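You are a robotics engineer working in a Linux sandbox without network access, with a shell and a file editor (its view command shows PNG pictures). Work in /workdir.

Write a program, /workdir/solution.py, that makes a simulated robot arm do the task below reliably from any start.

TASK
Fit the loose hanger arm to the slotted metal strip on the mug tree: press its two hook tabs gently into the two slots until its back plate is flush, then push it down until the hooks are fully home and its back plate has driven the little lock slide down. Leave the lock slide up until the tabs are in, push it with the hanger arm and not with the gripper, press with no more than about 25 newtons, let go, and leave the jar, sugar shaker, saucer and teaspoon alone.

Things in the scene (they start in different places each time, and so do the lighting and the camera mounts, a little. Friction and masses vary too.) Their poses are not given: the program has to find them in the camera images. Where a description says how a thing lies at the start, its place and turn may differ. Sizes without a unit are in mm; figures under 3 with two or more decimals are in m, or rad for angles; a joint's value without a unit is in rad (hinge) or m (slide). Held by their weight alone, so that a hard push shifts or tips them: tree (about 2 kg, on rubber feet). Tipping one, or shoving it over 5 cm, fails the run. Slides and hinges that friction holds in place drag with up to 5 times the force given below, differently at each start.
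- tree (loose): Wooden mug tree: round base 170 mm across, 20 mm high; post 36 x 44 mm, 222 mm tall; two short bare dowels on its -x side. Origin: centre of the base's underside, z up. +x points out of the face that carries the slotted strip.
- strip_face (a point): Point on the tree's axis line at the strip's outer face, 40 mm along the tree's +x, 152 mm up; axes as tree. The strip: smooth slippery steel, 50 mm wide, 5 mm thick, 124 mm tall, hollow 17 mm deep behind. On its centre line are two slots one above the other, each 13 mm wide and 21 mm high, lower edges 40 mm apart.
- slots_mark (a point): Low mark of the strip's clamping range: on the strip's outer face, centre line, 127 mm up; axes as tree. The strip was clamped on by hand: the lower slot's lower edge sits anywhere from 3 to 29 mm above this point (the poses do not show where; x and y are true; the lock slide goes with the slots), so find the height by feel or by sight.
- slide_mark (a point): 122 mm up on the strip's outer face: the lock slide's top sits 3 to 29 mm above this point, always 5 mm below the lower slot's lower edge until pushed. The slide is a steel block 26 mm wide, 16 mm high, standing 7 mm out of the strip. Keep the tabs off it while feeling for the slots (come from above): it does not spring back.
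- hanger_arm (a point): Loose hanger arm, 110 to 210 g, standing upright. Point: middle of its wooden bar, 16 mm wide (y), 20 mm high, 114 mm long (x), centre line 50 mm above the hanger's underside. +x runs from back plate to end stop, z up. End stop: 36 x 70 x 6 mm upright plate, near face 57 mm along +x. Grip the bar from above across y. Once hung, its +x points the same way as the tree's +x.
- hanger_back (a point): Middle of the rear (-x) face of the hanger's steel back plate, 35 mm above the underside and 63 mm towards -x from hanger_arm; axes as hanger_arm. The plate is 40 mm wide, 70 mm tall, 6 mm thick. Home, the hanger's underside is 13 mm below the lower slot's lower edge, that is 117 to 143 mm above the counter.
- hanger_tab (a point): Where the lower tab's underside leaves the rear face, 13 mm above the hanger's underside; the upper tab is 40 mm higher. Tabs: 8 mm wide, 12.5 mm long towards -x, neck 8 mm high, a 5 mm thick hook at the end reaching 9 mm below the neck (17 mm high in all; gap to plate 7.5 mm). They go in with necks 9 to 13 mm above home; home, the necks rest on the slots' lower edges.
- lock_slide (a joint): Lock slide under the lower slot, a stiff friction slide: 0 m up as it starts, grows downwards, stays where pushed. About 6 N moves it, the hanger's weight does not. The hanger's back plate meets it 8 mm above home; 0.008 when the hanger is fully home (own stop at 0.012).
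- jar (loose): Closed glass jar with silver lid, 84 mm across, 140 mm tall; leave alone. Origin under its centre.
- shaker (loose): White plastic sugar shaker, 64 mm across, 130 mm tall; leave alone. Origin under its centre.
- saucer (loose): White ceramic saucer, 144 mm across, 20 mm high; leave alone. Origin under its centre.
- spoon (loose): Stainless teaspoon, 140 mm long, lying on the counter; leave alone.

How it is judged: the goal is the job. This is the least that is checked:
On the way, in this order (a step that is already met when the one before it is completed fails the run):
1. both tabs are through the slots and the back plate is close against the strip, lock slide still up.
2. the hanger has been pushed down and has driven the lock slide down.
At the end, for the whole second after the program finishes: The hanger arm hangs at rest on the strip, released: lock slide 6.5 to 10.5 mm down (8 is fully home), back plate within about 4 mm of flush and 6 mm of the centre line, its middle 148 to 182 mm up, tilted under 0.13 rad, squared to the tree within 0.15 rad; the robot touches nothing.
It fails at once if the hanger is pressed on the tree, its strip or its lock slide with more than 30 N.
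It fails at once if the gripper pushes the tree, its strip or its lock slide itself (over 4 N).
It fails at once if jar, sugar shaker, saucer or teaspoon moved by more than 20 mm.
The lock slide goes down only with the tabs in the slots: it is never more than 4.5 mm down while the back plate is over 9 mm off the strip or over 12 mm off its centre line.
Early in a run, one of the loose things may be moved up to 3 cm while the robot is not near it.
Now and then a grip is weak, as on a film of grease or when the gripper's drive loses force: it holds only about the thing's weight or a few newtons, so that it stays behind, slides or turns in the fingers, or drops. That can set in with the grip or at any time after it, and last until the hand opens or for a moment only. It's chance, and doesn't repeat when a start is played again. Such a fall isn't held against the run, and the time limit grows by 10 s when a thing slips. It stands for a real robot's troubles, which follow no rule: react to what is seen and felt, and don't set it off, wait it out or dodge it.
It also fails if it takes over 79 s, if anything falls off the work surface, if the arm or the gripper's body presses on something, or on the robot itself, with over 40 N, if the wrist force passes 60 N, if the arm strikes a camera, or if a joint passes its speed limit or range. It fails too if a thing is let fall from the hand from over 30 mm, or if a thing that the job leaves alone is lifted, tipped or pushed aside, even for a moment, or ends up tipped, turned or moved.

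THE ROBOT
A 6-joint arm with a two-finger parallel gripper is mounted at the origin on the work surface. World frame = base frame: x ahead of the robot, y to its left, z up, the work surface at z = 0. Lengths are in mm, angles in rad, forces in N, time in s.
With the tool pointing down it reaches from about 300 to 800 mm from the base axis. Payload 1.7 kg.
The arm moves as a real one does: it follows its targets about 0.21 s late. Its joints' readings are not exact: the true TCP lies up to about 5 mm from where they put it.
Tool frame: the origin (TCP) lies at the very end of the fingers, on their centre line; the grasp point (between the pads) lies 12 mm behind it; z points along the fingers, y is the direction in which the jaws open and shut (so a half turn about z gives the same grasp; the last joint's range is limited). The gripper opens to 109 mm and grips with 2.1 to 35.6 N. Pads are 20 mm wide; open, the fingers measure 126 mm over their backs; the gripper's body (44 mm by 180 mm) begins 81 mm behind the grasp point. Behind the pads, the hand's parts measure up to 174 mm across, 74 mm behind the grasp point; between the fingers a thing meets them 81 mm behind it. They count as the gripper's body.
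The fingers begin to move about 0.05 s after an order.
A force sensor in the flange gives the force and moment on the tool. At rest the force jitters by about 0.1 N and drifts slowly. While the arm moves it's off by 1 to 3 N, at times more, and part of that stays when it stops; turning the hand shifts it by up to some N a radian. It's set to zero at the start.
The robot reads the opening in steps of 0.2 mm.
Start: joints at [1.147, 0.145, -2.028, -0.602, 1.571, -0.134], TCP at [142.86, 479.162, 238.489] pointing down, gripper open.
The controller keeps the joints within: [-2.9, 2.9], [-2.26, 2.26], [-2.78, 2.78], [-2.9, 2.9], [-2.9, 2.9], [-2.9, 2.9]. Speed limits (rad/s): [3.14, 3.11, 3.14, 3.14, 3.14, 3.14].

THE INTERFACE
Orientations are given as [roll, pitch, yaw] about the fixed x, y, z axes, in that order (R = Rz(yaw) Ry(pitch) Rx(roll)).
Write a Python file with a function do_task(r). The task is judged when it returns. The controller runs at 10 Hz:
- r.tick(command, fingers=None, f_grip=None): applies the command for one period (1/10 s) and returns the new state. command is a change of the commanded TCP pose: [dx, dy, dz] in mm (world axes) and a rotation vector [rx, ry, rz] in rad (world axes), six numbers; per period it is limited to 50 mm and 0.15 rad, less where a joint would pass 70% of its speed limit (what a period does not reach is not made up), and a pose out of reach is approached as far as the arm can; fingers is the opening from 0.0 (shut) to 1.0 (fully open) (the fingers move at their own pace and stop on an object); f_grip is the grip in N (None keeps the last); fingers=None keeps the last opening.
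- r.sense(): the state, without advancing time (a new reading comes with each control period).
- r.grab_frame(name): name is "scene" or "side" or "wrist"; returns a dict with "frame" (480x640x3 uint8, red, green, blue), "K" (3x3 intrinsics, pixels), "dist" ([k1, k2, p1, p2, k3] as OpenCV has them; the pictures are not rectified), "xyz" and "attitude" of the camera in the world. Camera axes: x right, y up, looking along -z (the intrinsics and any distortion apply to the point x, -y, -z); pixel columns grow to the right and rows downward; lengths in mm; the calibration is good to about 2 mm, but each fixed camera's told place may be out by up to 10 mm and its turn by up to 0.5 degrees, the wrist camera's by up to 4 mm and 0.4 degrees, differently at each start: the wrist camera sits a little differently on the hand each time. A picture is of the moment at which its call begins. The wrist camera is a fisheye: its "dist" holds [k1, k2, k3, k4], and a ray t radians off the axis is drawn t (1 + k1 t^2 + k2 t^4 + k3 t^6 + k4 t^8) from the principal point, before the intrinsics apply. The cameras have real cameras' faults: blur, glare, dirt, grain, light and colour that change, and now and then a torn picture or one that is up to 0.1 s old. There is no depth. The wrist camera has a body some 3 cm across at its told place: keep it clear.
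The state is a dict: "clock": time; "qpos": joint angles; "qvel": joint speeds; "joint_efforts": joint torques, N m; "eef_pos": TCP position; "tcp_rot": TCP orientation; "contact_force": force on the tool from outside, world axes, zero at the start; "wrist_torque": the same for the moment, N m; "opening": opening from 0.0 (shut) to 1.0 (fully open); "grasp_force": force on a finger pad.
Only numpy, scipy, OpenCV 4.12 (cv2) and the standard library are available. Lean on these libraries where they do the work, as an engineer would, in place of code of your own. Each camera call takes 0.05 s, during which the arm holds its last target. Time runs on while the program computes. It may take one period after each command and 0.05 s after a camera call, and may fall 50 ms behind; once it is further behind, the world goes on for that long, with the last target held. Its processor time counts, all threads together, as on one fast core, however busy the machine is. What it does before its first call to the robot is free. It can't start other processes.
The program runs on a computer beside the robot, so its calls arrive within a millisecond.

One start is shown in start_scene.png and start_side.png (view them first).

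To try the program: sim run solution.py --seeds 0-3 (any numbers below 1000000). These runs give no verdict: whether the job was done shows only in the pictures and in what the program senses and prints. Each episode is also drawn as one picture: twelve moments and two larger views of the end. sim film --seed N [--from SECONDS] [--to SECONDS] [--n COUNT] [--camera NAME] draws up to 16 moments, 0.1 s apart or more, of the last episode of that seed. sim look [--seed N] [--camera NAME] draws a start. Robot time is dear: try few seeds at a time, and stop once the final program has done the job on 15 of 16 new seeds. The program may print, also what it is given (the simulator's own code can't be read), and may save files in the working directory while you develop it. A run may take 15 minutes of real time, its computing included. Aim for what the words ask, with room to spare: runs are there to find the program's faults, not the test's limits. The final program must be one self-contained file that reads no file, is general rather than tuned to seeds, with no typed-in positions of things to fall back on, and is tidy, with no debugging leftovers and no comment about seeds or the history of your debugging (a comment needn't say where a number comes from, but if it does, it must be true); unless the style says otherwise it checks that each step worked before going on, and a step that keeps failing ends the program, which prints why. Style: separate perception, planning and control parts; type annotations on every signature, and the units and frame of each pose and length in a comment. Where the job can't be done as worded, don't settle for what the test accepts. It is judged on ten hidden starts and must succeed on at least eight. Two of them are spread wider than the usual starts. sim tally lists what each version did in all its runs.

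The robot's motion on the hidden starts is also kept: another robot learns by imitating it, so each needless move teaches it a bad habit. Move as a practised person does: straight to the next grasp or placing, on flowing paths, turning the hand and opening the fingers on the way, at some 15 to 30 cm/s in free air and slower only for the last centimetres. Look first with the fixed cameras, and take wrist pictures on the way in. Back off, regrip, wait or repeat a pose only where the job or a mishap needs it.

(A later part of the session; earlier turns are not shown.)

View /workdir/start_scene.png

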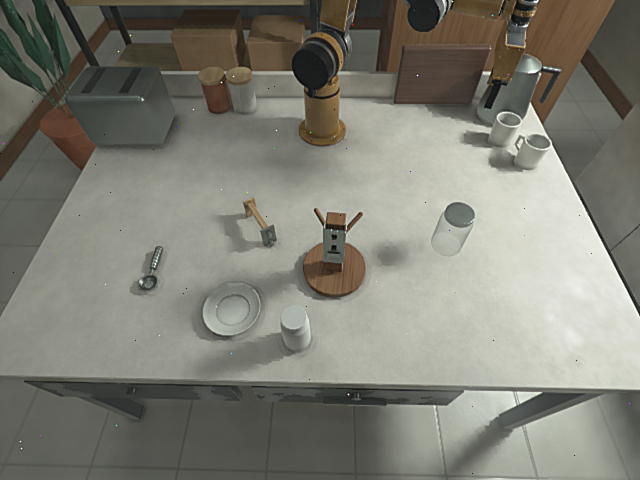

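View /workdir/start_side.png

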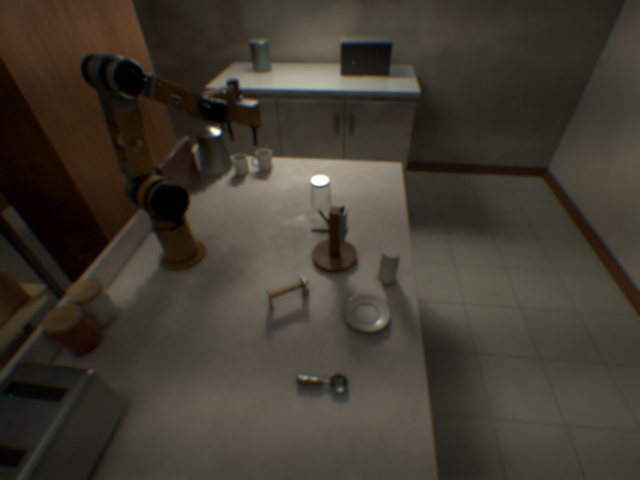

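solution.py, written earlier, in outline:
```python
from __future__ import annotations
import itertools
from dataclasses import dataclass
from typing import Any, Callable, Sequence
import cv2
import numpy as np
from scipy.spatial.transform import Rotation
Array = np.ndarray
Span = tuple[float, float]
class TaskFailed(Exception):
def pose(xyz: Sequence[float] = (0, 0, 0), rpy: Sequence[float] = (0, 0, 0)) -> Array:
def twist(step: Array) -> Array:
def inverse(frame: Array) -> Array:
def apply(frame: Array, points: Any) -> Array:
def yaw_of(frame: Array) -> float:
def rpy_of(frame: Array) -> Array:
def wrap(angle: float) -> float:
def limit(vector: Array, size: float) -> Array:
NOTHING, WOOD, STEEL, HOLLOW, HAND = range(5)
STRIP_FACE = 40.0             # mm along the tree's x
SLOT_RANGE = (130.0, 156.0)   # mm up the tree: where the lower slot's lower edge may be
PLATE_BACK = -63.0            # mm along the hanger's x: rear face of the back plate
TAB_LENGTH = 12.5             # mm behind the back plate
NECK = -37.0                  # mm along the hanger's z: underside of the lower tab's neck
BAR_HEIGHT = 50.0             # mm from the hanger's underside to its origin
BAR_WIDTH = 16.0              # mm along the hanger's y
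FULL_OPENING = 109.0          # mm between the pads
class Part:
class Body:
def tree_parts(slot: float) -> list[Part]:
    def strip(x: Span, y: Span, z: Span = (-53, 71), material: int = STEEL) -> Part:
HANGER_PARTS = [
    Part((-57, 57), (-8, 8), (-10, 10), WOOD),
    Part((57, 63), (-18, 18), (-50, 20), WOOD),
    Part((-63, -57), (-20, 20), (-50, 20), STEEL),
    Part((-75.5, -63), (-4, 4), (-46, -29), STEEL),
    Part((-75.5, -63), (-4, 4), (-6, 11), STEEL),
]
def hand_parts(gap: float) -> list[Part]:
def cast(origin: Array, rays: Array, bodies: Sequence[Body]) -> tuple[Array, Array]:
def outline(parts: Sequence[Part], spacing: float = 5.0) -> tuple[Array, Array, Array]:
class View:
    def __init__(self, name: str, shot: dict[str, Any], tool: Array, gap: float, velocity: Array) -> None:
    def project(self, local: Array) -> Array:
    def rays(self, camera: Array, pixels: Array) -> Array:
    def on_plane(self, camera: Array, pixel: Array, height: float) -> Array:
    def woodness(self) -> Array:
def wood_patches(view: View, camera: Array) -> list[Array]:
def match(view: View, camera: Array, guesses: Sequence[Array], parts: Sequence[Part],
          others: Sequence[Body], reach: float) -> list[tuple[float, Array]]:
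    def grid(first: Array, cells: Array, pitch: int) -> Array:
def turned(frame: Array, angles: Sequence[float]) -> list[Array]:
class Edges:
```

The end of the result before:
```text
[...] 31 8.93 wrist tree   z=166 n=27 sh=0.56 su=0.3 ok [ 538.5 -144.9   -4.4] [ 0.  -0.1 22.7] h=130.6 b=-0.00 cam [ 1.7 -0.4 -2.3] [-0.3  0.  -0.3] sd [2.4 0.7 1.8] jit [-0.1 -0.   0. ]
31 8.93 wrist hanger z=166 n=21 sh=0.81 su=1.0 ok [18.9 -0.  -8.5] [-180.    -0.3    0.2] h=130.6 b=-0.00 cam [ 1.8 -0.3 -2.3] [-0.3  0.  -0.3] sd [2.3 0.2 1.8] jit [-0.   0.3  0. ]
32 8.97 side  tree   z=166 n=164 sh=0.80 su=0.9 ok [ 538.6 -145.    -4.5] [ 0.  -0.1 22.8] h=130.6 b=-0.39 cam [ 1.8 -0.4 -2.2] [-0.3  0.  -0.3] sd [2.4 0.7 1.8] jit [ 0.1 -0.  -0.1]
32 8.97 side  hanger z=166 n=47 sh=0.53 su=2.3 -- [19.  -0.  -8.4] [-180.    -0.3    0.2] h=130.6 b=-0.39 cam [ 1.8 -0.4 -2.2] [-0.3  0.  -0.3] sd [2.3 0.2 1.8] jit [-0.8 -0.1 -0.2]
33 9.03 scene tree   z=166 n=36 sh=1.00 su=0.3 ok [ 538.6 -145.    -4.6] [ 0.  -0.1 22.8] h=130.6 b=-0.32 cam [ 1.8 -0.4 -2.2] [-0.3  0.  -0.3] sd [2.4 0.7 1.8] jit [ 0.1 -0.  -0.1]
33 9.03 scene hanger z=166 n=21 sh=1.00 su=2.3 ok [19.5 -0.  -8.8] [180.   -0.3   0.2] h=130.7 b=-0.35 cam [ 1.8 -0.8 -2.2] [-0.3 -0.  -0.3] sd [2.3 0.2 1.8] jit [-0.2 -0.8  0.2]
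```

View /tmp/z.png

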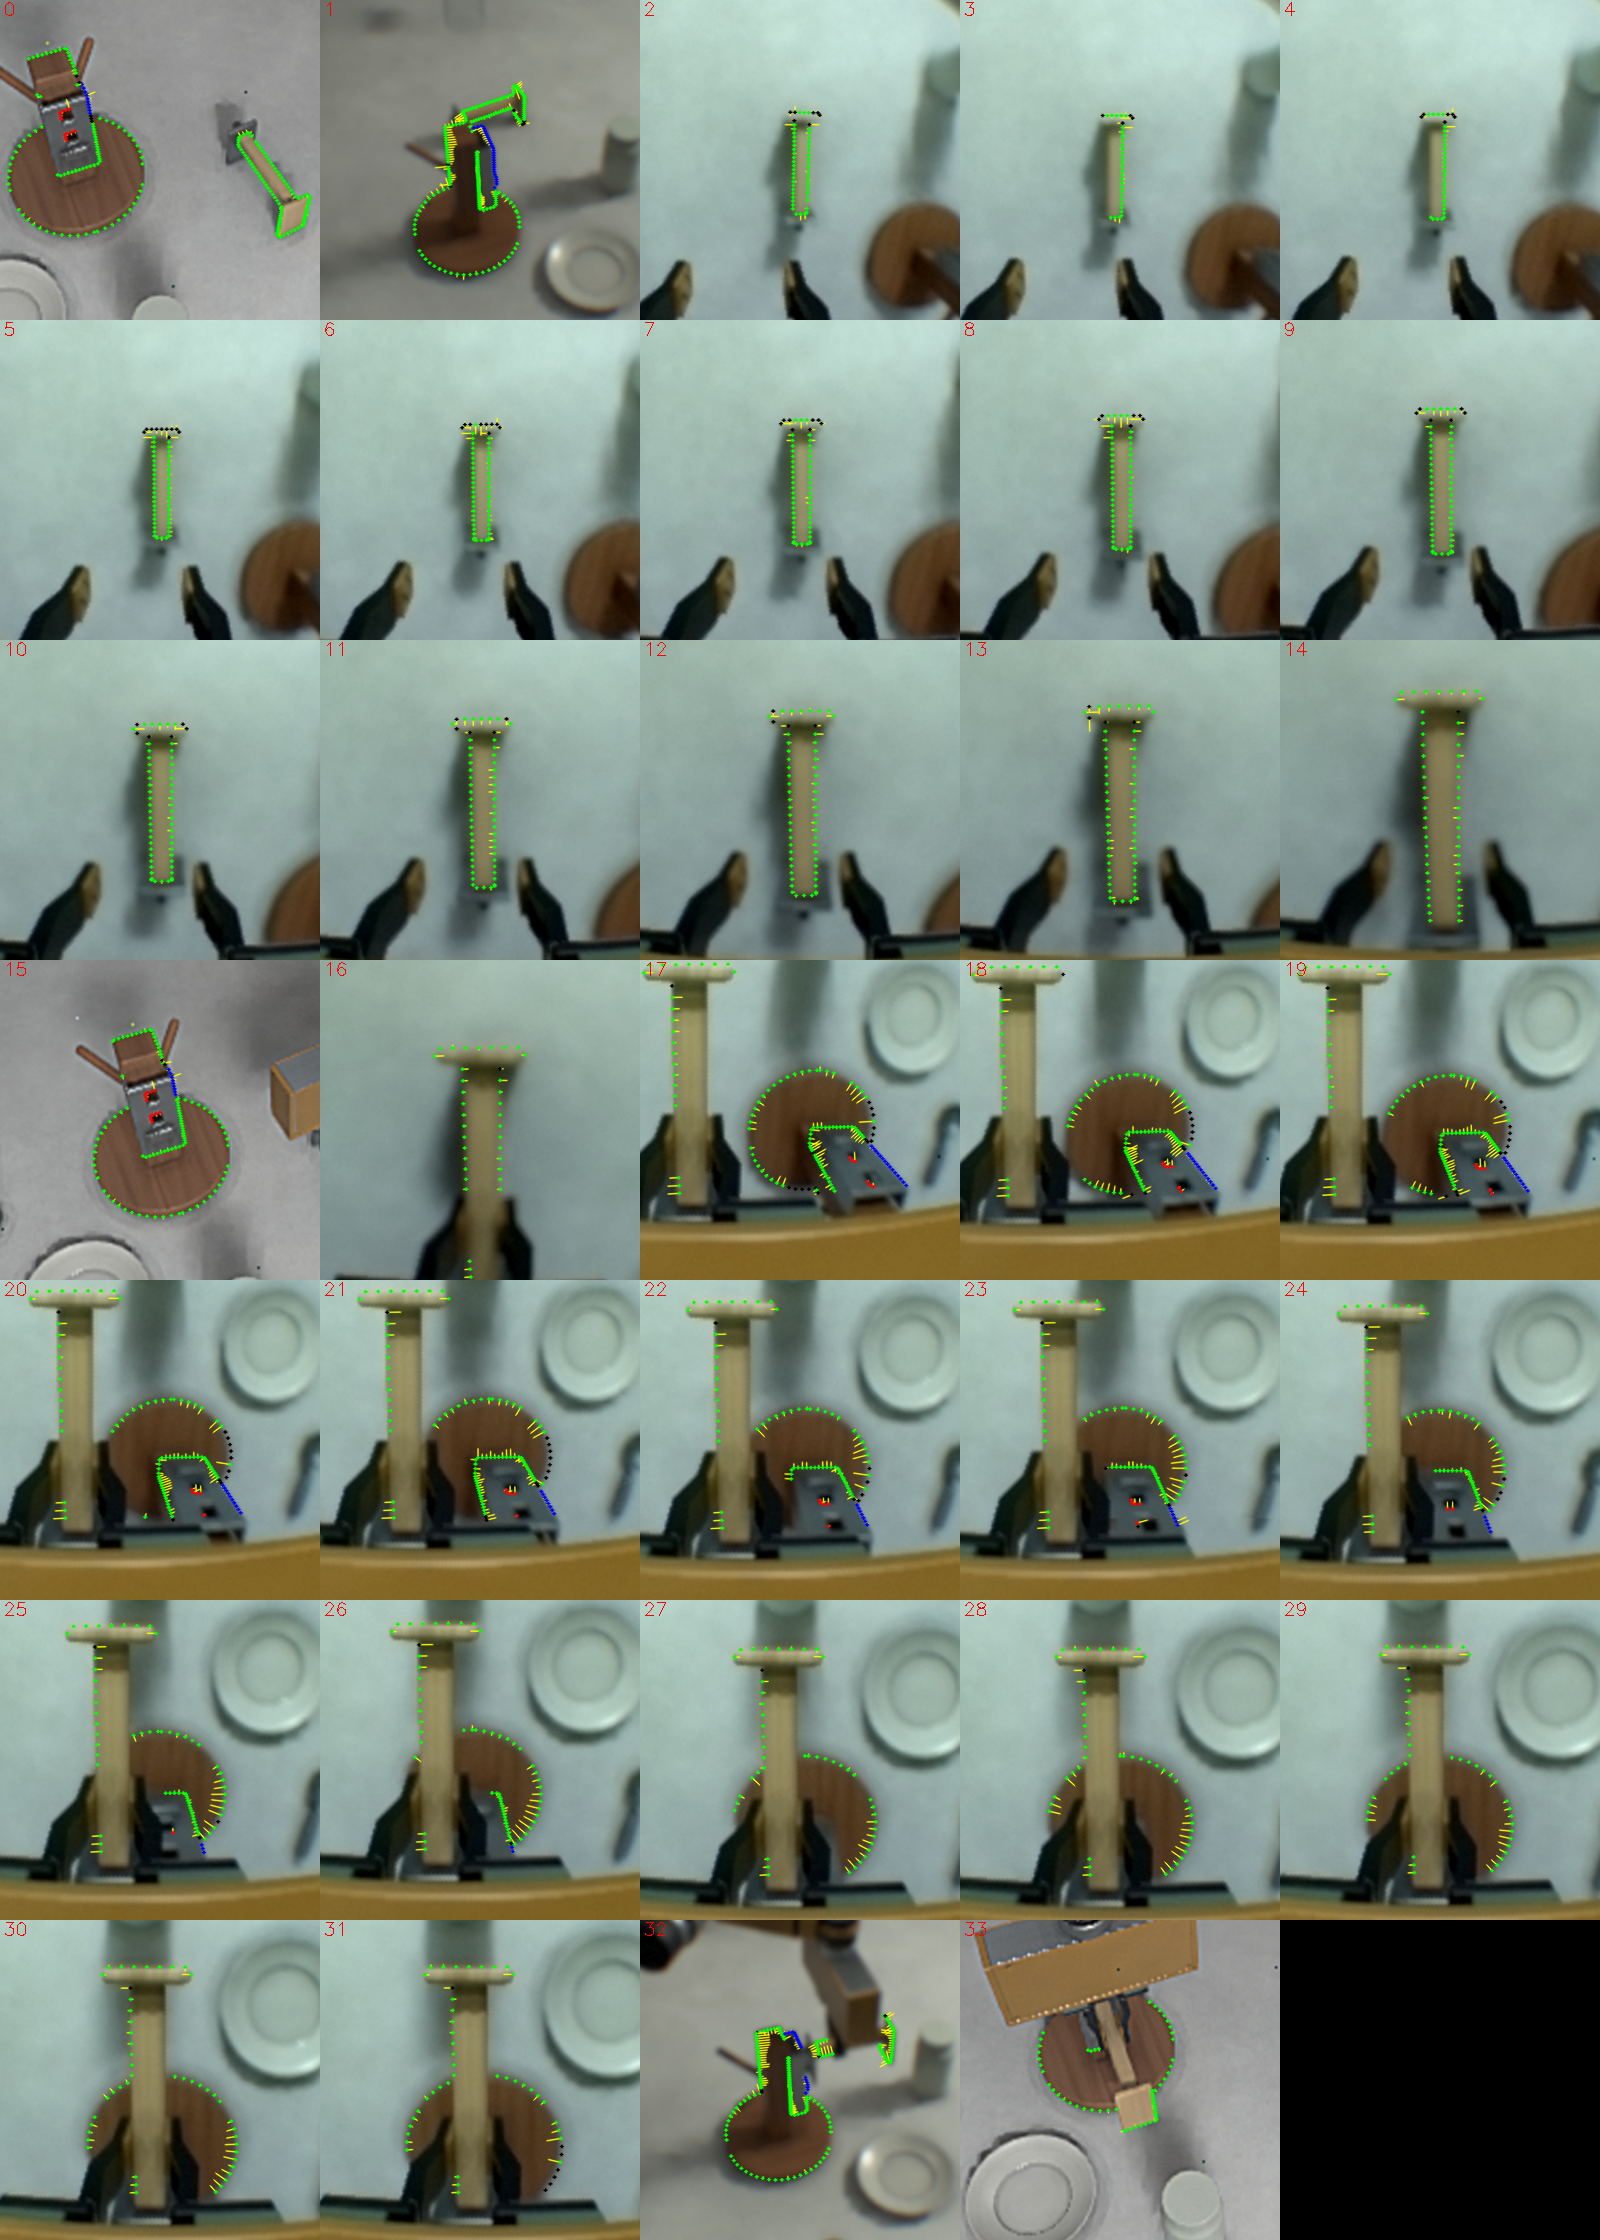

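```bash
cd /workdir/dev; cat > raw.py <<'E'
import sys,pickle,numpy as np
sys.path.insert(0,'/workdir'); import solution as S
np.set_printoptions(precision=2,suppress=True,linewidth=220)
log,fr,fits=pickle.load(open(f'/workdir/data/r{sys.argv[1]}.pkl','rb'))
T=fits[-1][4]['tree']; R=T[:3,:3]
for c,f,s in log:
    if float(sys.argv[2])<=s['clock']<=float(sys.argv[3]):
        print(f"{s['clock']:.2f}",R.T@c[:3],R.T@(s['eef_pos']-T[:3,3]),np.degrees(s['tcp_rot']),'F',R.T@s['contact_force'],'M',R.T@s['wrist_torque'],f"{s['opening']*109:.1f} {s['grasp_force']:.0f}",s['joint_efforts'][:4] if len(sys.argv)>4 else '')
E
python3 raw.py 1 7.5 13.5 j; sim film --seed 1 --from 8.4 --to 16 --n 6 --camera side
```

View /workdir/pics/film_22_1.png

```text
7.58 [ -1.8  -10.99  -7.63] [113.19  47.94 224.2 ] [-179.75    0.37   22.94] F [-3.42  1.08 -1.69] M [0.01 0.06 0.01] 15.9 35 [ -5.35 -18.54  18.96  -6.58]
7.72 [ -1.82 -10.94  -7.69] [112.13  36.34 217.61] [-179.86    0.21   22.94] F [-2.62  0.52 -0.99] M [-0.01  0.03 -0.  ] 15.9 35 [ -5.43 -19.44  18.69  -6.08]
7.88 [ -1.83 -10.91  -7.74] [110.72  25.07 210.55] [-179.92    0.11   22.93] F [-2.65  1.31 -1.74] M [-0.    0.04  0.  ] 15.9 35 [ -5.46 -19.8   18.68  -6.09]
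8.03 [-1.33 -7.68 -5.51] [109.07  14.03 203.12] [-179.95    0.06   22.92] F [-2.77  2.23 -1.17] M [-0.01  0.04  0.  ] 15.9 35 [ -4.73 -21.65  18.53  -6.02]
8.18 [-2.34 -0.27 -8.69] [107.52   4.97 196.58] [-179.97    0.05   22.88] F [-2.78  0.68 -1.11] M [-0.03  0.04 -0.01] 15.9 35 [ -3.61 -22.88  16.99  -6.21]
8.32 [-2.34 -0.3  -8.69] [107.68  -0.43 192.25] [179.77  -0.3   22.87] F [-2.88  1.1  -0.88] M [-0.03  0.02  0.  ] 15.9 35 [ -4.53 -21.03   7.12  -5.9 ]
8.47 [-1.97 -0.32 -7.33] [104.42  -0.46 182.41] [179.9   -0.13  22.89] F [-2.44  0.85 -2.19] M [0.01 0.05 0.01] 15.9 35 [ -5.18 -21.46   9.54  -6.24]
8.62 [ 0.   -0.06  0.  ] [101.72  -0.47 173.61] [179.98  -0.02  22.89] F [-2.34  1.24 -1.56] M [-0.    0.05  0.01] 15.9 35 [ -4.75 -23.71  10.1   -5.97]
8.72 [0. 0. 0.] [100.7   -0.45 170.44] [-179.97    0.04   22.89] F [-2.75  0.73 -1.77] M [0.   0.05 0.  ] 15.9 35 [ -4.84 -23.77   9.84  -6.03]
8.82 [0. 0. 0.] [100.67  -0.7  169.99] [179.97  -0.03  22.9 ] F [-2.95  0.8  -0.47] M [ 0.03  0.1  -0.01] 15.9 35 [ -5.05 -21.63   8.94  -5.84]
8.93 [0. 0. 0.] [100.69  -0.79 170.01] [179.95  -0.07  22.91] F [-2.94  1.15 -0.24] M [ 0.03  0.06 -0.  ] 15.9 35 [ -5.28 -20.97   8.71  -5.8 ]
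9.18 [ 0.37  0.72 -0.45] [100.59  -0.78 169.87] [179.94  -0.07  22.91] F [-2.33  0.71  0.65] M [ 0.    0.05 -0.01] 15.9 35 [ -5.   -18.96   8.23  -5.58]
9.28 [0. 0. 0.] [100.6   -0.81 169.68] [179.94  -0.08  22.91] F [-2.43  1.29  1.91] M [ 0.05  0.11 -0.01] 15.9 35 [ -3.5  -19.69   7.81  -5.4 ]
9.38 [0. 0. 0.] [100.66  -0.87 169.53] [179.93  -0.09  22.91] F [-2.76  1.1   3.36] M [ 0.12  0.18 -0.02] 15.9 35 [ -2.52 -19.17   7.33  -5.18]
9.47 [0. 0. 0.] [100.65  -0.86 169.48] [179.93  -0.09  22.91] F [-2.25  1.28  3.91] M [ 0.09  0.16 -0.02] 15.9 35 [ -1.71 -18.59   7.08  -5.04]
9.57 [-0.7  0.  -0. ] [100.62  -0.83 169.42] [179.93  -0.09  22.91] F [-1.89  1.25  4.45] M [ 0.06  0.11 -0.01] 15.9 35 [ -0.99 -18.62   6.68  -4.92]
9.68 [-0.7  0.  -0. ] [100.54  -0.78 169.28] [179.92  -0.09  22.91] F [-1.07  0.87  5.51] M [-0.01  0.07  0.  ] 15.9 35 [ -1.16 -20.57   5.93  -4.53]
9.78 [-0.7  0.  -0. ] [100.42  -0.73 169.15] [179.9   -0.11  22.91] F [-2.4   0.79  8.72] M [-0.01  0.38 -0.02] 15.9 35 [ -2.34 -23.43   4.93  -4.12]
9.88 [-0.7  0.  -0. ] [100.34  -0.63 168.95] [179.89  -0.14  22.9 ] F [-0.53  0.9   9.95] M [-0.02  0.1   0.01] 15.9 35 [ -3.65 -26.57   4.23  -3.74]
9.97 [-0.7  0.  -0. ] [ 99.83  -0.23 168.2 ] [179.92  -0.09  22.91] F [-0.84  0.26  8.1 ] M [-0.12  0.08  0.03] 15.9 35 [ -5.03 -29.69   4.46  -3.8 ]
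10.07 [-0.7  0.  -0. ] [ 99.27   0.23 167.4 ] [179.97  -0.03  22.91] F [-0.1  -0.28  8.76] M [-0.13  0.04  0.03] 15.9 35 [ -6.35 -32.89   4.37  -3.7 ]
10.18 [-0.7  0.  -0. ] [ 98.61   0.51 166.68] [-179.99    0.02   22.92] F [-0.11  0.44  8.78] M [-0.04  0.07  0.01] 15.9 35 [ -6.02 -34.4    4.47  -3.86]
10.28 [-0.7  0.  -0. ] [ 97.75   0.6  166.41] [-179.96    0.05   22.91] F [-0.27  0.08  8.09] M [-0.01  0.06 -0.01] 15.9 35 [ -5.93 -33.73   4.69  -3.94]
10.38 [-0.7  0.  -0. ] [ 97.06   0.6  166.47] [-179.96    0.05   22.91] F [-0.01  0.46  8.08] M [-0.    0.05 -0.01] 15.9 35 [ -6.04 -33.52   4.69  -3.88]
10.47 [-0.7  0.  -0. ] [ 96.33   0.6  166.45] [-179.96    0.05   22.91] F [-0.26  0.48  8.24] M [0.01 0.13 0.  ] 15.9 35 [ -5.89 -33.44   4.72  -3.94]
10.57 [-0.7  0.  -0. ] [ 95.6    0.57 166.44] [-179.96    0.05   22.91] F [-0.49  0.78  7.98] M [0.01 0.14 0.  ] 15.9 35 [ -5.9  -33.39   4.71  -3.97]
10.68 [-0.7  0.  -0. ] [ 94.86   0.58 166.4 ] [-179.96    0.06   22.91] F [-0.67  0.56  7.91] M [0.   0.14 0.  ] 15.9 35 [ -5.87 -33.45   4.74  -4.02]
10.78 [-0.7  0.  -0. ] [ 94.18   0.6  166.37] [-179.95    0.06   22.91] F [-0.44  0.78  7.87] M [ 0.01  0.09 -0.01] 15.9 35 [ -5.91 -33.38   4.71  -3.95]
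10.88 [-0.7  0.  -0. ] [ 93.51   0.58 166.44] [-179.96    0.05   22.91] F [-0.1   0.75  7.96] M [-0.    0.04 -0.  ] 15.9 35 [ -5.96 -33.34   4.58  -3.9 ]
10.97 [-0.7  0.  -0. ] [ 92.83   0.59 166.44] [-179.96    0.05   22.91] F [-0.2   0.55  8.34] M [-0.01  0.05  0.01] 15.9 35 [ -5.93 -33.35   4.69  -3.88]
11.07 [-0.7  0.  -0. ] [ 92.13   0.57 166.46] [-179.96    0.05   22.91] F [-0.49  0.79  8.02] M [ 0.   -0.01  0.  ] 15.9 35 [ -5.84 -33.24   4.67  -3.88]
11.18 [-0.7  0.  -0. ] [ 91.7    0.59 166.66] [-179.97   -0.     22.92] F [2.08 0.73 6.57] M [ 0.02 -0.71  0.03] 15.9 35 [ -6.79 -33.4    4.26  -3.55]
11.28 [0. 0. 0.] [ 91.46   0.69 166.84] [-179.97   -0.07   22.95] F [ 3.97 -0.09  5.1 ] M [-0.2  -1.22  0.09] 15.9 35 [ -7.12 -33.82   4.    -3.17]
11.38 [0. 0. 0.] [ 91.3    0.75 166.95] [-179.97   -0.11   22.97] F [ 5.7  -0.84  4.37] M [-0.31 -1.57  0.12] 15.9 35 [ -7.25 -34.06   3.82  -2.94]
11.47 [0. 0. 0.] [ 91.26   0.77 167.02] [-179.97   -0.14   22.98] F [ 5.74 -1.14  4.02] M [-0.34 -1.7   0.12] 15.9 35 [ -7.46 -34.29   3.63  -2.9 ]
11.57 [0. 0. 0.] [ 91.22   0.78 167.01] [-179.97   -0.14   22.98] F [ 6.09 -1.22  3.98] M [-0.37 -1.73  0.12] 15.9 35 [ -7.49 -34.4    3.53  -2.93]
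11.68 [1.5 0.  0. ] [ 91.23   0.77 167.05] [-179.98   -0.14   22.98] F [ 6.18 -1.31  4.06] M [-0.37 -1.74  0.12] 15.9 35 [ -7.03 -33.42   4.15  -2.76]
11.78 [0. 0. 0.] [ 91.23   0.79 167.02] [-179.97   -0.14   22.98] F [ 6.23 -1.05  3.98] M [-0.37 -1.74  0.12] 15.9 35 [ -5.36 -29.91   6.97  -2.32]
11.88 [0. 0. 0.] [ 91.23   0.78 167.04] [-179.98   -0.14   22.98] F [ 6.12 -1.14  3.95] M [-0.37 -1.74  0.12] 15.9 35 [ -4.78 -28.42   8.52  -1.94]
11.97 [0. 0. 0.] [ 91.23   0.8  167.03] [-179.97   -0.14   22.98] F [ 5.92 -1.05  3.89] M [-0.37 -1.74  0.13] 15.9 35 [ -4.59 -27.93   9.15  -1.83]
12.07 [0. 0. 0.] [ 91.23   0.8  167.03] [-179.98   -0.14   22.98] F [ 5.98 -1.11  3.87] M [-0.37 -1.74  0.12] 15.9 35 [ -4.49 -27.75   9.42  -1.74]
12.18 [-0.   0.  -0.5] [ 91.21   0.78 167.01] [-179.98   -0.14   22.98] F [ 5.84 -1.14  3.94] M [-0.36 -1.75  0.12] 15.9 35 [ -4.51 -27.34   9.45  -1.76]
12.28 [-0.   0.  -0.5] [ 91.22   0.79 167.02] [-179.97   -0.14   22.98] F [ 6.07 -1.25  3.89] M [-0.37 -1.75  0.12] 15.9 35 [ -4.5  -25.88   9.04  -2.1 ]
12.38 [-0.   0.  -0.5] [ 91.24   0.81 167.03] [-179.97   -0.14   22.98] F [ 6.07 -1.22  3.86] M [-0.37 -1.74  0.12] 15.9 35 [ -4.5  -23.92   8.53  -2.69]
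12.47 [-0.   0.  -0.5] [ 91.22   0.77 167.04] [-179.98   -0.14   22.98] F [ 6.05 -1.15  4.08] M [-0.36 -1.74  0.12] 15.9 35 [ -4.46 -21.75   7.91  -3.29]
12.57 [-0.   0.  -0.5] [ 91.25   0.74 167.02] [-179.99   -0.15   22.98] F [ 4.45 -0.29  2.61] M [-0.19 -1.42  0.09] 15.9 35 [ -4.42 -19.59   7.26  -3.62]
12.68 [-0.   0.  -0.5] [ 91.28   0.7  167.08] [180.    -0.16  22.98] F [3.56 0.21 1.55] M [-0.08 -1.22  0.07] 15.9 35 [ -4.48 -17.43   6.61  -4.17]
12.78 [-0.   0.  -0.5] [ 91.43   0.62 166.98] [179.99  -0.19  22.98] F [2.15 1.55 3.19] M [ 0.21 -0.91  0.02] 15.9 35 [ -4.42 -17.8    5.96  -4.27]
12.88 [-0.   0.  -0.5] [ 91.56   0.51 166.81] [179.97  -0.21  22.98] F [1.4  2.84 5.55] M [ 0.48 -0.58 -0.03] 15.9 35 [ -5.29 -16.57   4.9   -4.21]
12.97 [-0.   0.  -0.5] [ 91.69   0.38 166.68] [179.94  -0.24  22.97] F [0.74 2.97 8.04] M [ 0.6  -0.34 -0.06] 15.9 35 [ -5.44 -15.36   4.92  -3.93]
13.07 [-0.   0.  -0.5] [ 91.81   0.27 166.62] [179.9   -0.28  22.98] F [-0.42  3.78  9.91] M [ 0.66 -0.04 -0.08] 15.9 35 [ -5.46 -14.38   4.58  -3.94]
13.18 [-0.   0.  -0.5] [ 91.89   0.11 166.46] [179.87  -0.3   22.97] F [-1.55  3.33 10.79] M [ 0.61  0.22 -0.08] 15.9 35 [ -5.49 -13.72   4.4   -3.92]
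13.28 [-0.   0.  -0.5] [ 91.9    0.1  166.05] [179.86  -0.3   22.97] F [-1.87  3.22 11.01] M [ 0.58  0.29 -0.06] 15.9 35 [ -5.42 -13.76   4.42  -3.9 ]
13.38 [-0.   0.  -0.5] [ 91.89   0.09 165.58] [179.86  -0.3   22.98] F [-1.98  3.42 11.44] M [ 0.59  0.34 -0.07] 15.9 35 [ -5.39 -13.72   4.48  -3.92]
13.47 [-0.   0.  -0.5] [ 91.9    0.09 165.11] [179.86  -0.31  22.98] F [-2.67  3.28 11.78] M [ 0.6   0.38 -0.07] 15.9 35 [ -5.43 -13.65   4.42  -3.92]
picture: /workdir/dev/pics/part_0_1.png
```

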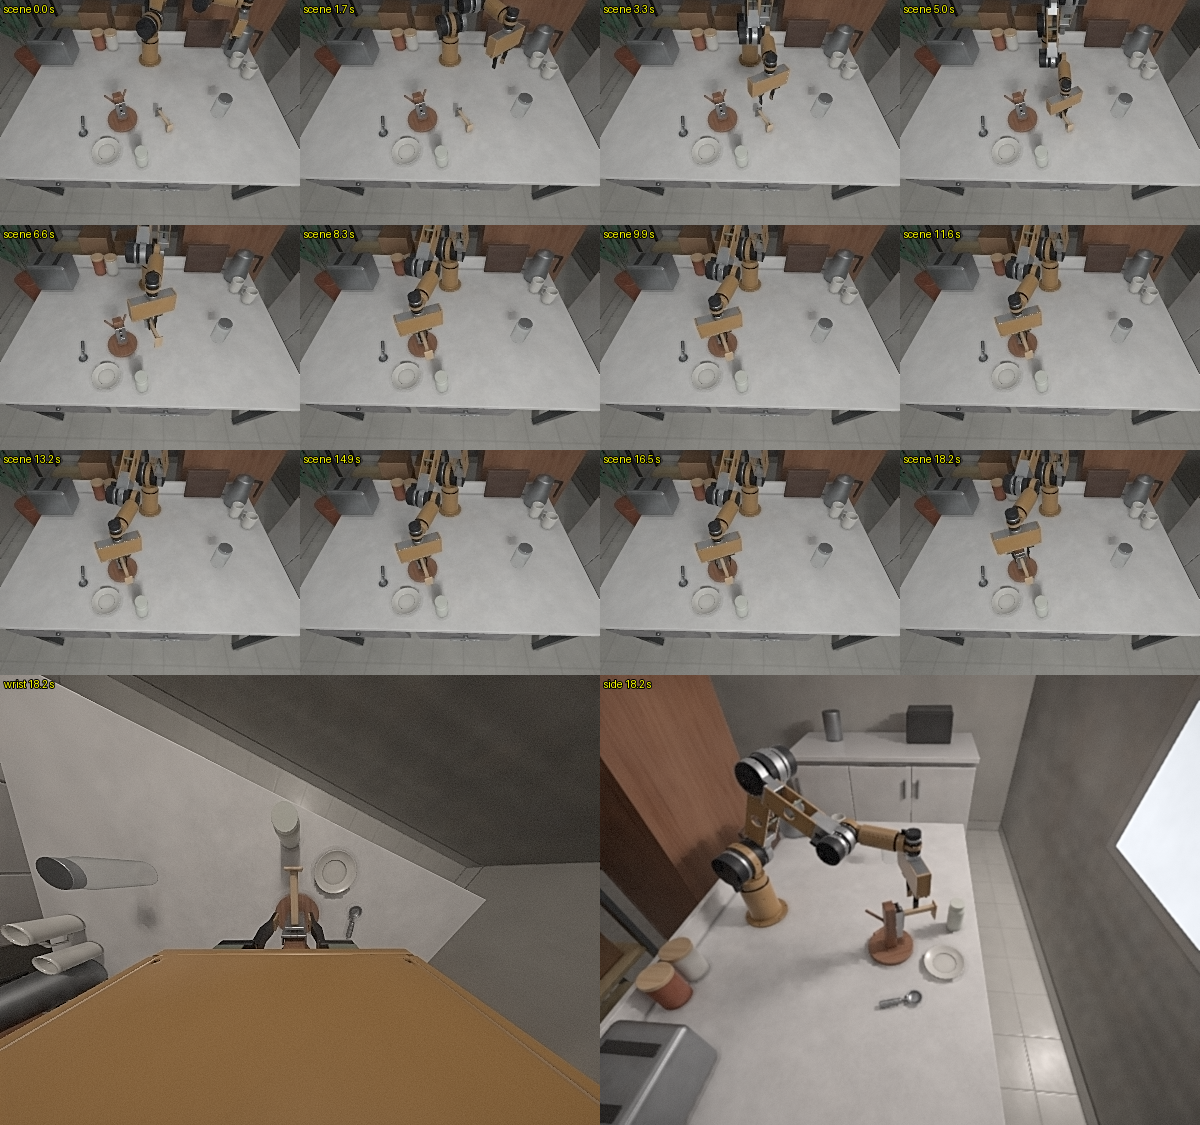

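```bash
cd /workdir/dev; cat > t7.py <<'E'
import sys,pickle,numpy as np,cv2
sys.path.insert(0,'/workdir'); import solution as S
np.set_printoptions(precision=0,suppress=True,linewidth=220)
log,fr,fits=pickle.load(open(f'/workdir/data/r1.pkl','rb'))
ims=[]
for i in (17,21):
    f=fr[i][1]['frame']; v=S.View('wrist',fr[i][1],np.eye(4),16,np.zeros(3))
    sl=np.s_[185:315,280:410]
    for a in (f[sl][...,::-1]*1.4, cv2.cvtColor(v.blue[sl]*1.4,cv2.COLOR_GRAY2BGR), cv2.cvtColor(v.warm[sl]*2+50,cv2.COLOR_GRAY2BGR)):
        ims.append(cv2.resize(np.clip(a,0,255).astype(np.uint8),None,fx=4,fy=4,interpolation=cv2.INTER_NEAREST))
cv2.imwrite('/tmp/z.png',np.vstack([np.hstack(ims[:3]),np.hstack(ims[3:])]))
f=fr[17][1]['frame'].astype(float)
print(f[262:265,322:342].mean(0).T); print(f[258:261,378:398].mean(0).T); print(f[228:246,358:361].mean(1).T)
print(f[220:223,294:326].mean(0).T)
E
python3 t7.py
```

View /tmp/z.png

```text
[[ 13.  11.  30.  87. 141. 146. 145. 142. 138. 134. 129. 126. 123. 113.  97.  79.  71.  74.  81.  85.]
 [ 18.  20.  42. 101. 156. 164. 164. 162. 157. 153. 147. 142. 136. 122. 100.  77.  62.  60.  62.  63.]
 [  5.  11.  36.  97. 154. 161. 162. 159. 155. 151. 144. 138. 130. 114.  89.  63.  45.  39.  39.  39.]]
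[[ 72.  74.  76.  79.  78.  76.  76.  76.  77.  81.  81.  82.  81.  78.  80.  87. 101. 116. 125. 131.]
 [ 54.  56.  58.  61.  61.  58.  57.  57.  58.  61.  62.  63.  63.  64.  69.  83. 105. 126. 140. 150.]
 [ 33.  35.  37.  39.  38.  36.  35.  33.  33.  36.  38.  40.  43.  48.  58.  75. 101. 125. 140. 150.]]
[[ 92.  94.  95.  96.  95.  97.  97.  94.  91.  90.  91.  91.  92.  89.  87.  87.  86.  85.]
 [108. 109. 111. 111. 109. 109. 107. 100.  92.  85.  82.  77.  76.  69.  66.  64.  62.  61.]
 [103. 104. 106. 105. 103. 102.  98.  90.  78.  69.  64.  56.  51.  44.  39.  36.  35.  34.]]
[[163. 163. 163. 163. 163. 164. 161. 137. 134. 140. 146. 150. 155. 158. 155. 153. 156. 156. 157. 153. 148. 137. 128. 131. 163. 167. 167. 166. 165. 165. 164. 164.]
 [188. 188. 188. 186. 185. 183. 175. 146. 138. 140. 143. 145. 150. 153. 150. 148. 150. 151. 152. 147. 143. 134. 129. 136. 173. 183. 187. 188. 188. 189. 189. 189.]
 [180. 180. 180. 177. 173. 167. 155. 120. 106. 102. 101.  99. 102. 104. 101.  99. 101. 102. 103. 101.  99.  93.  93. 106. 150. 166. 174. 178. 181. 183. 183. 183.]]
```

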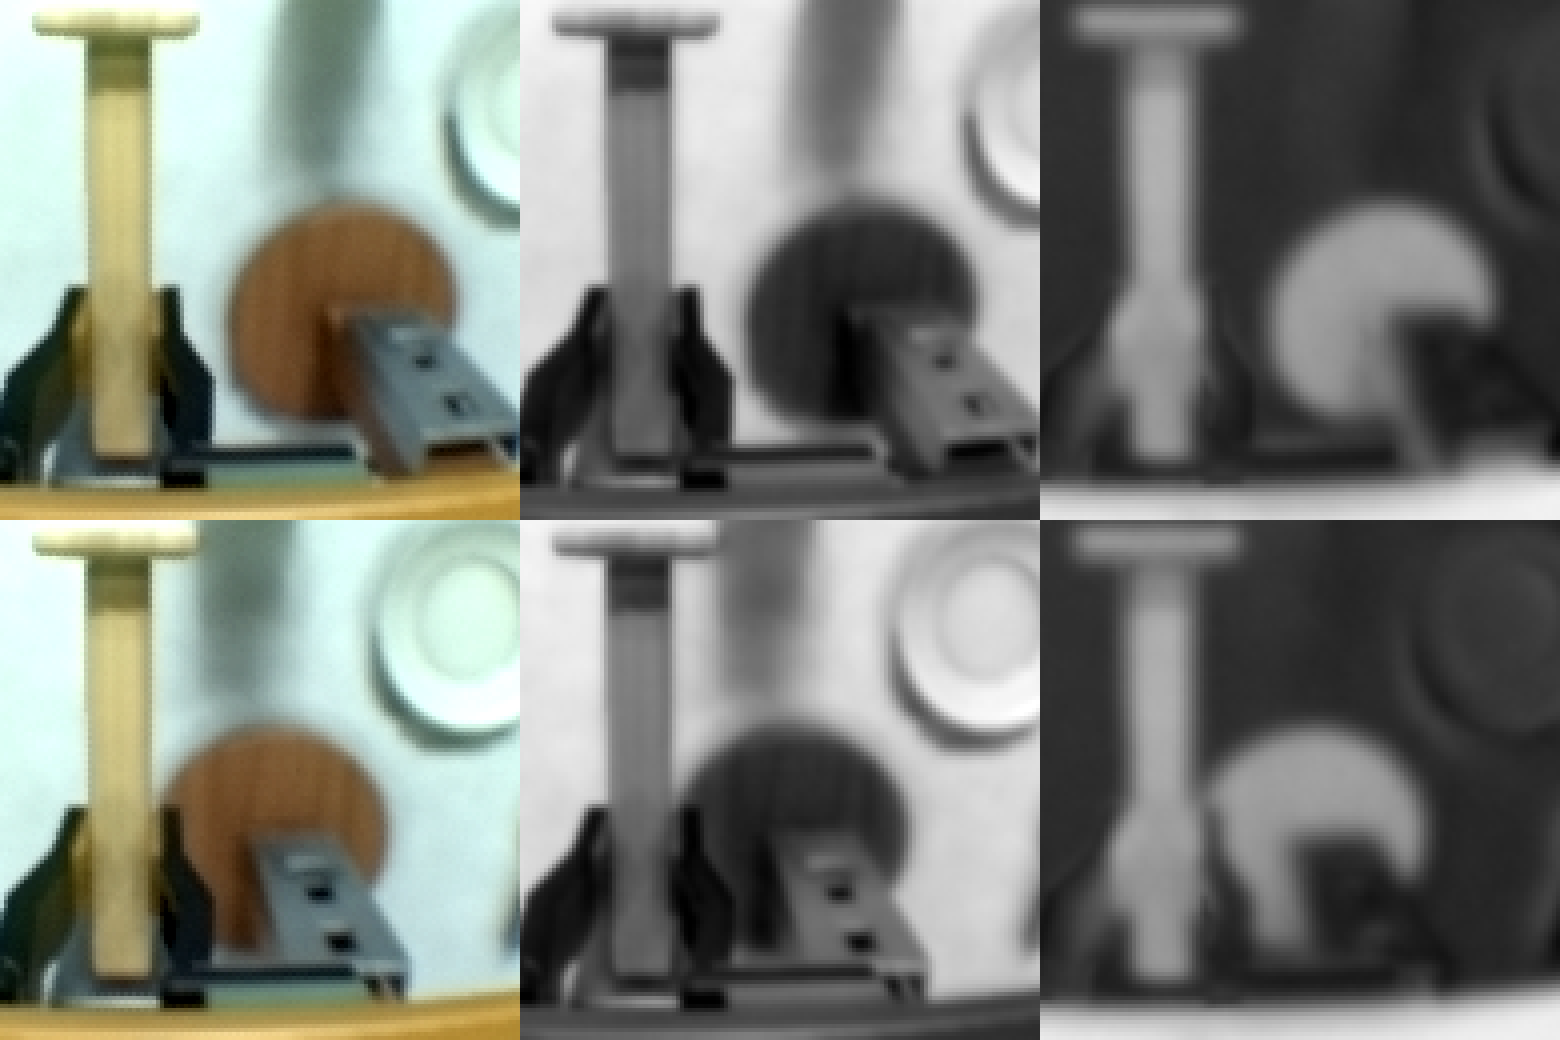

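```bash
cd /workdir/dev; cat > t8.py <<'E'
import sys,pickle,numpy as np,cv2
sys.path.insert(0,'/workdir'); import solution as S
log,fr,fits=pickle.load(open(f'/workdir/data/r{sys.argv[1]}.pkl','rb'))
def draw(i,w):
    n,f,st=fr[i]; fit=[x for x in fits if x[0]<=i][-1]; F,X,held=fit[4],fit[5],fit[7]
    tool=S.pose(st['eef_pos'],st['tcp_rot']); v=S.View(n,f,tool,st['opening']*109,np.zeros(3)); cam=v.told@F[n]
    H=tool@F['hanger'] if held else F['hanger']
    c=v.project(S.apply(S.inverse(cam),H[:3,3]+(-20,0,-20))); k=530/w
    im=cv2.warpAffine(np.clip(f['frame'][...,::-1]*1.3,0,255).astype(np.uint8),np.array([[k,0,265-k*c[0]],[0,k,265-k*c[1]]]),(530,530),flags=cv2.INTER_CUBIC)
    U,V=np.meshgrid((np.arange(530)-265)/k+c[0],(np.arange(530)-265)/k+c[1])
    d,m=S.cast(cam[:3,3],v.rays(cam,np.stack([U,V],-1)),[S.Body(F['tree'],S.tree_parts(X['tree'])),S.Body(H,S.HANGER_PARTS),v.hand])
    m=m.reshape(530,530); e=(m!=np.roll(m,1,0))|(m!=np.roll(m,1,1)); im[e]=(0,0,255); return im
ims=[draw(int(i),150 if fr[int(i)][0]=='wrist' else 110) for i in sys.argv[2:]]
cv2.imwrite('/tmp/z.png',np.vstack([np.hstack(ims[i:i+3]) for i in range(0,len(ims),3)]))
E
python3 t8.py 1 13 17 21 31 32 33; cp pics/part_0_1.png /tmp/z2.png; rm -r pics
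```

View /tmp/z.png

View /tmp/z2.png

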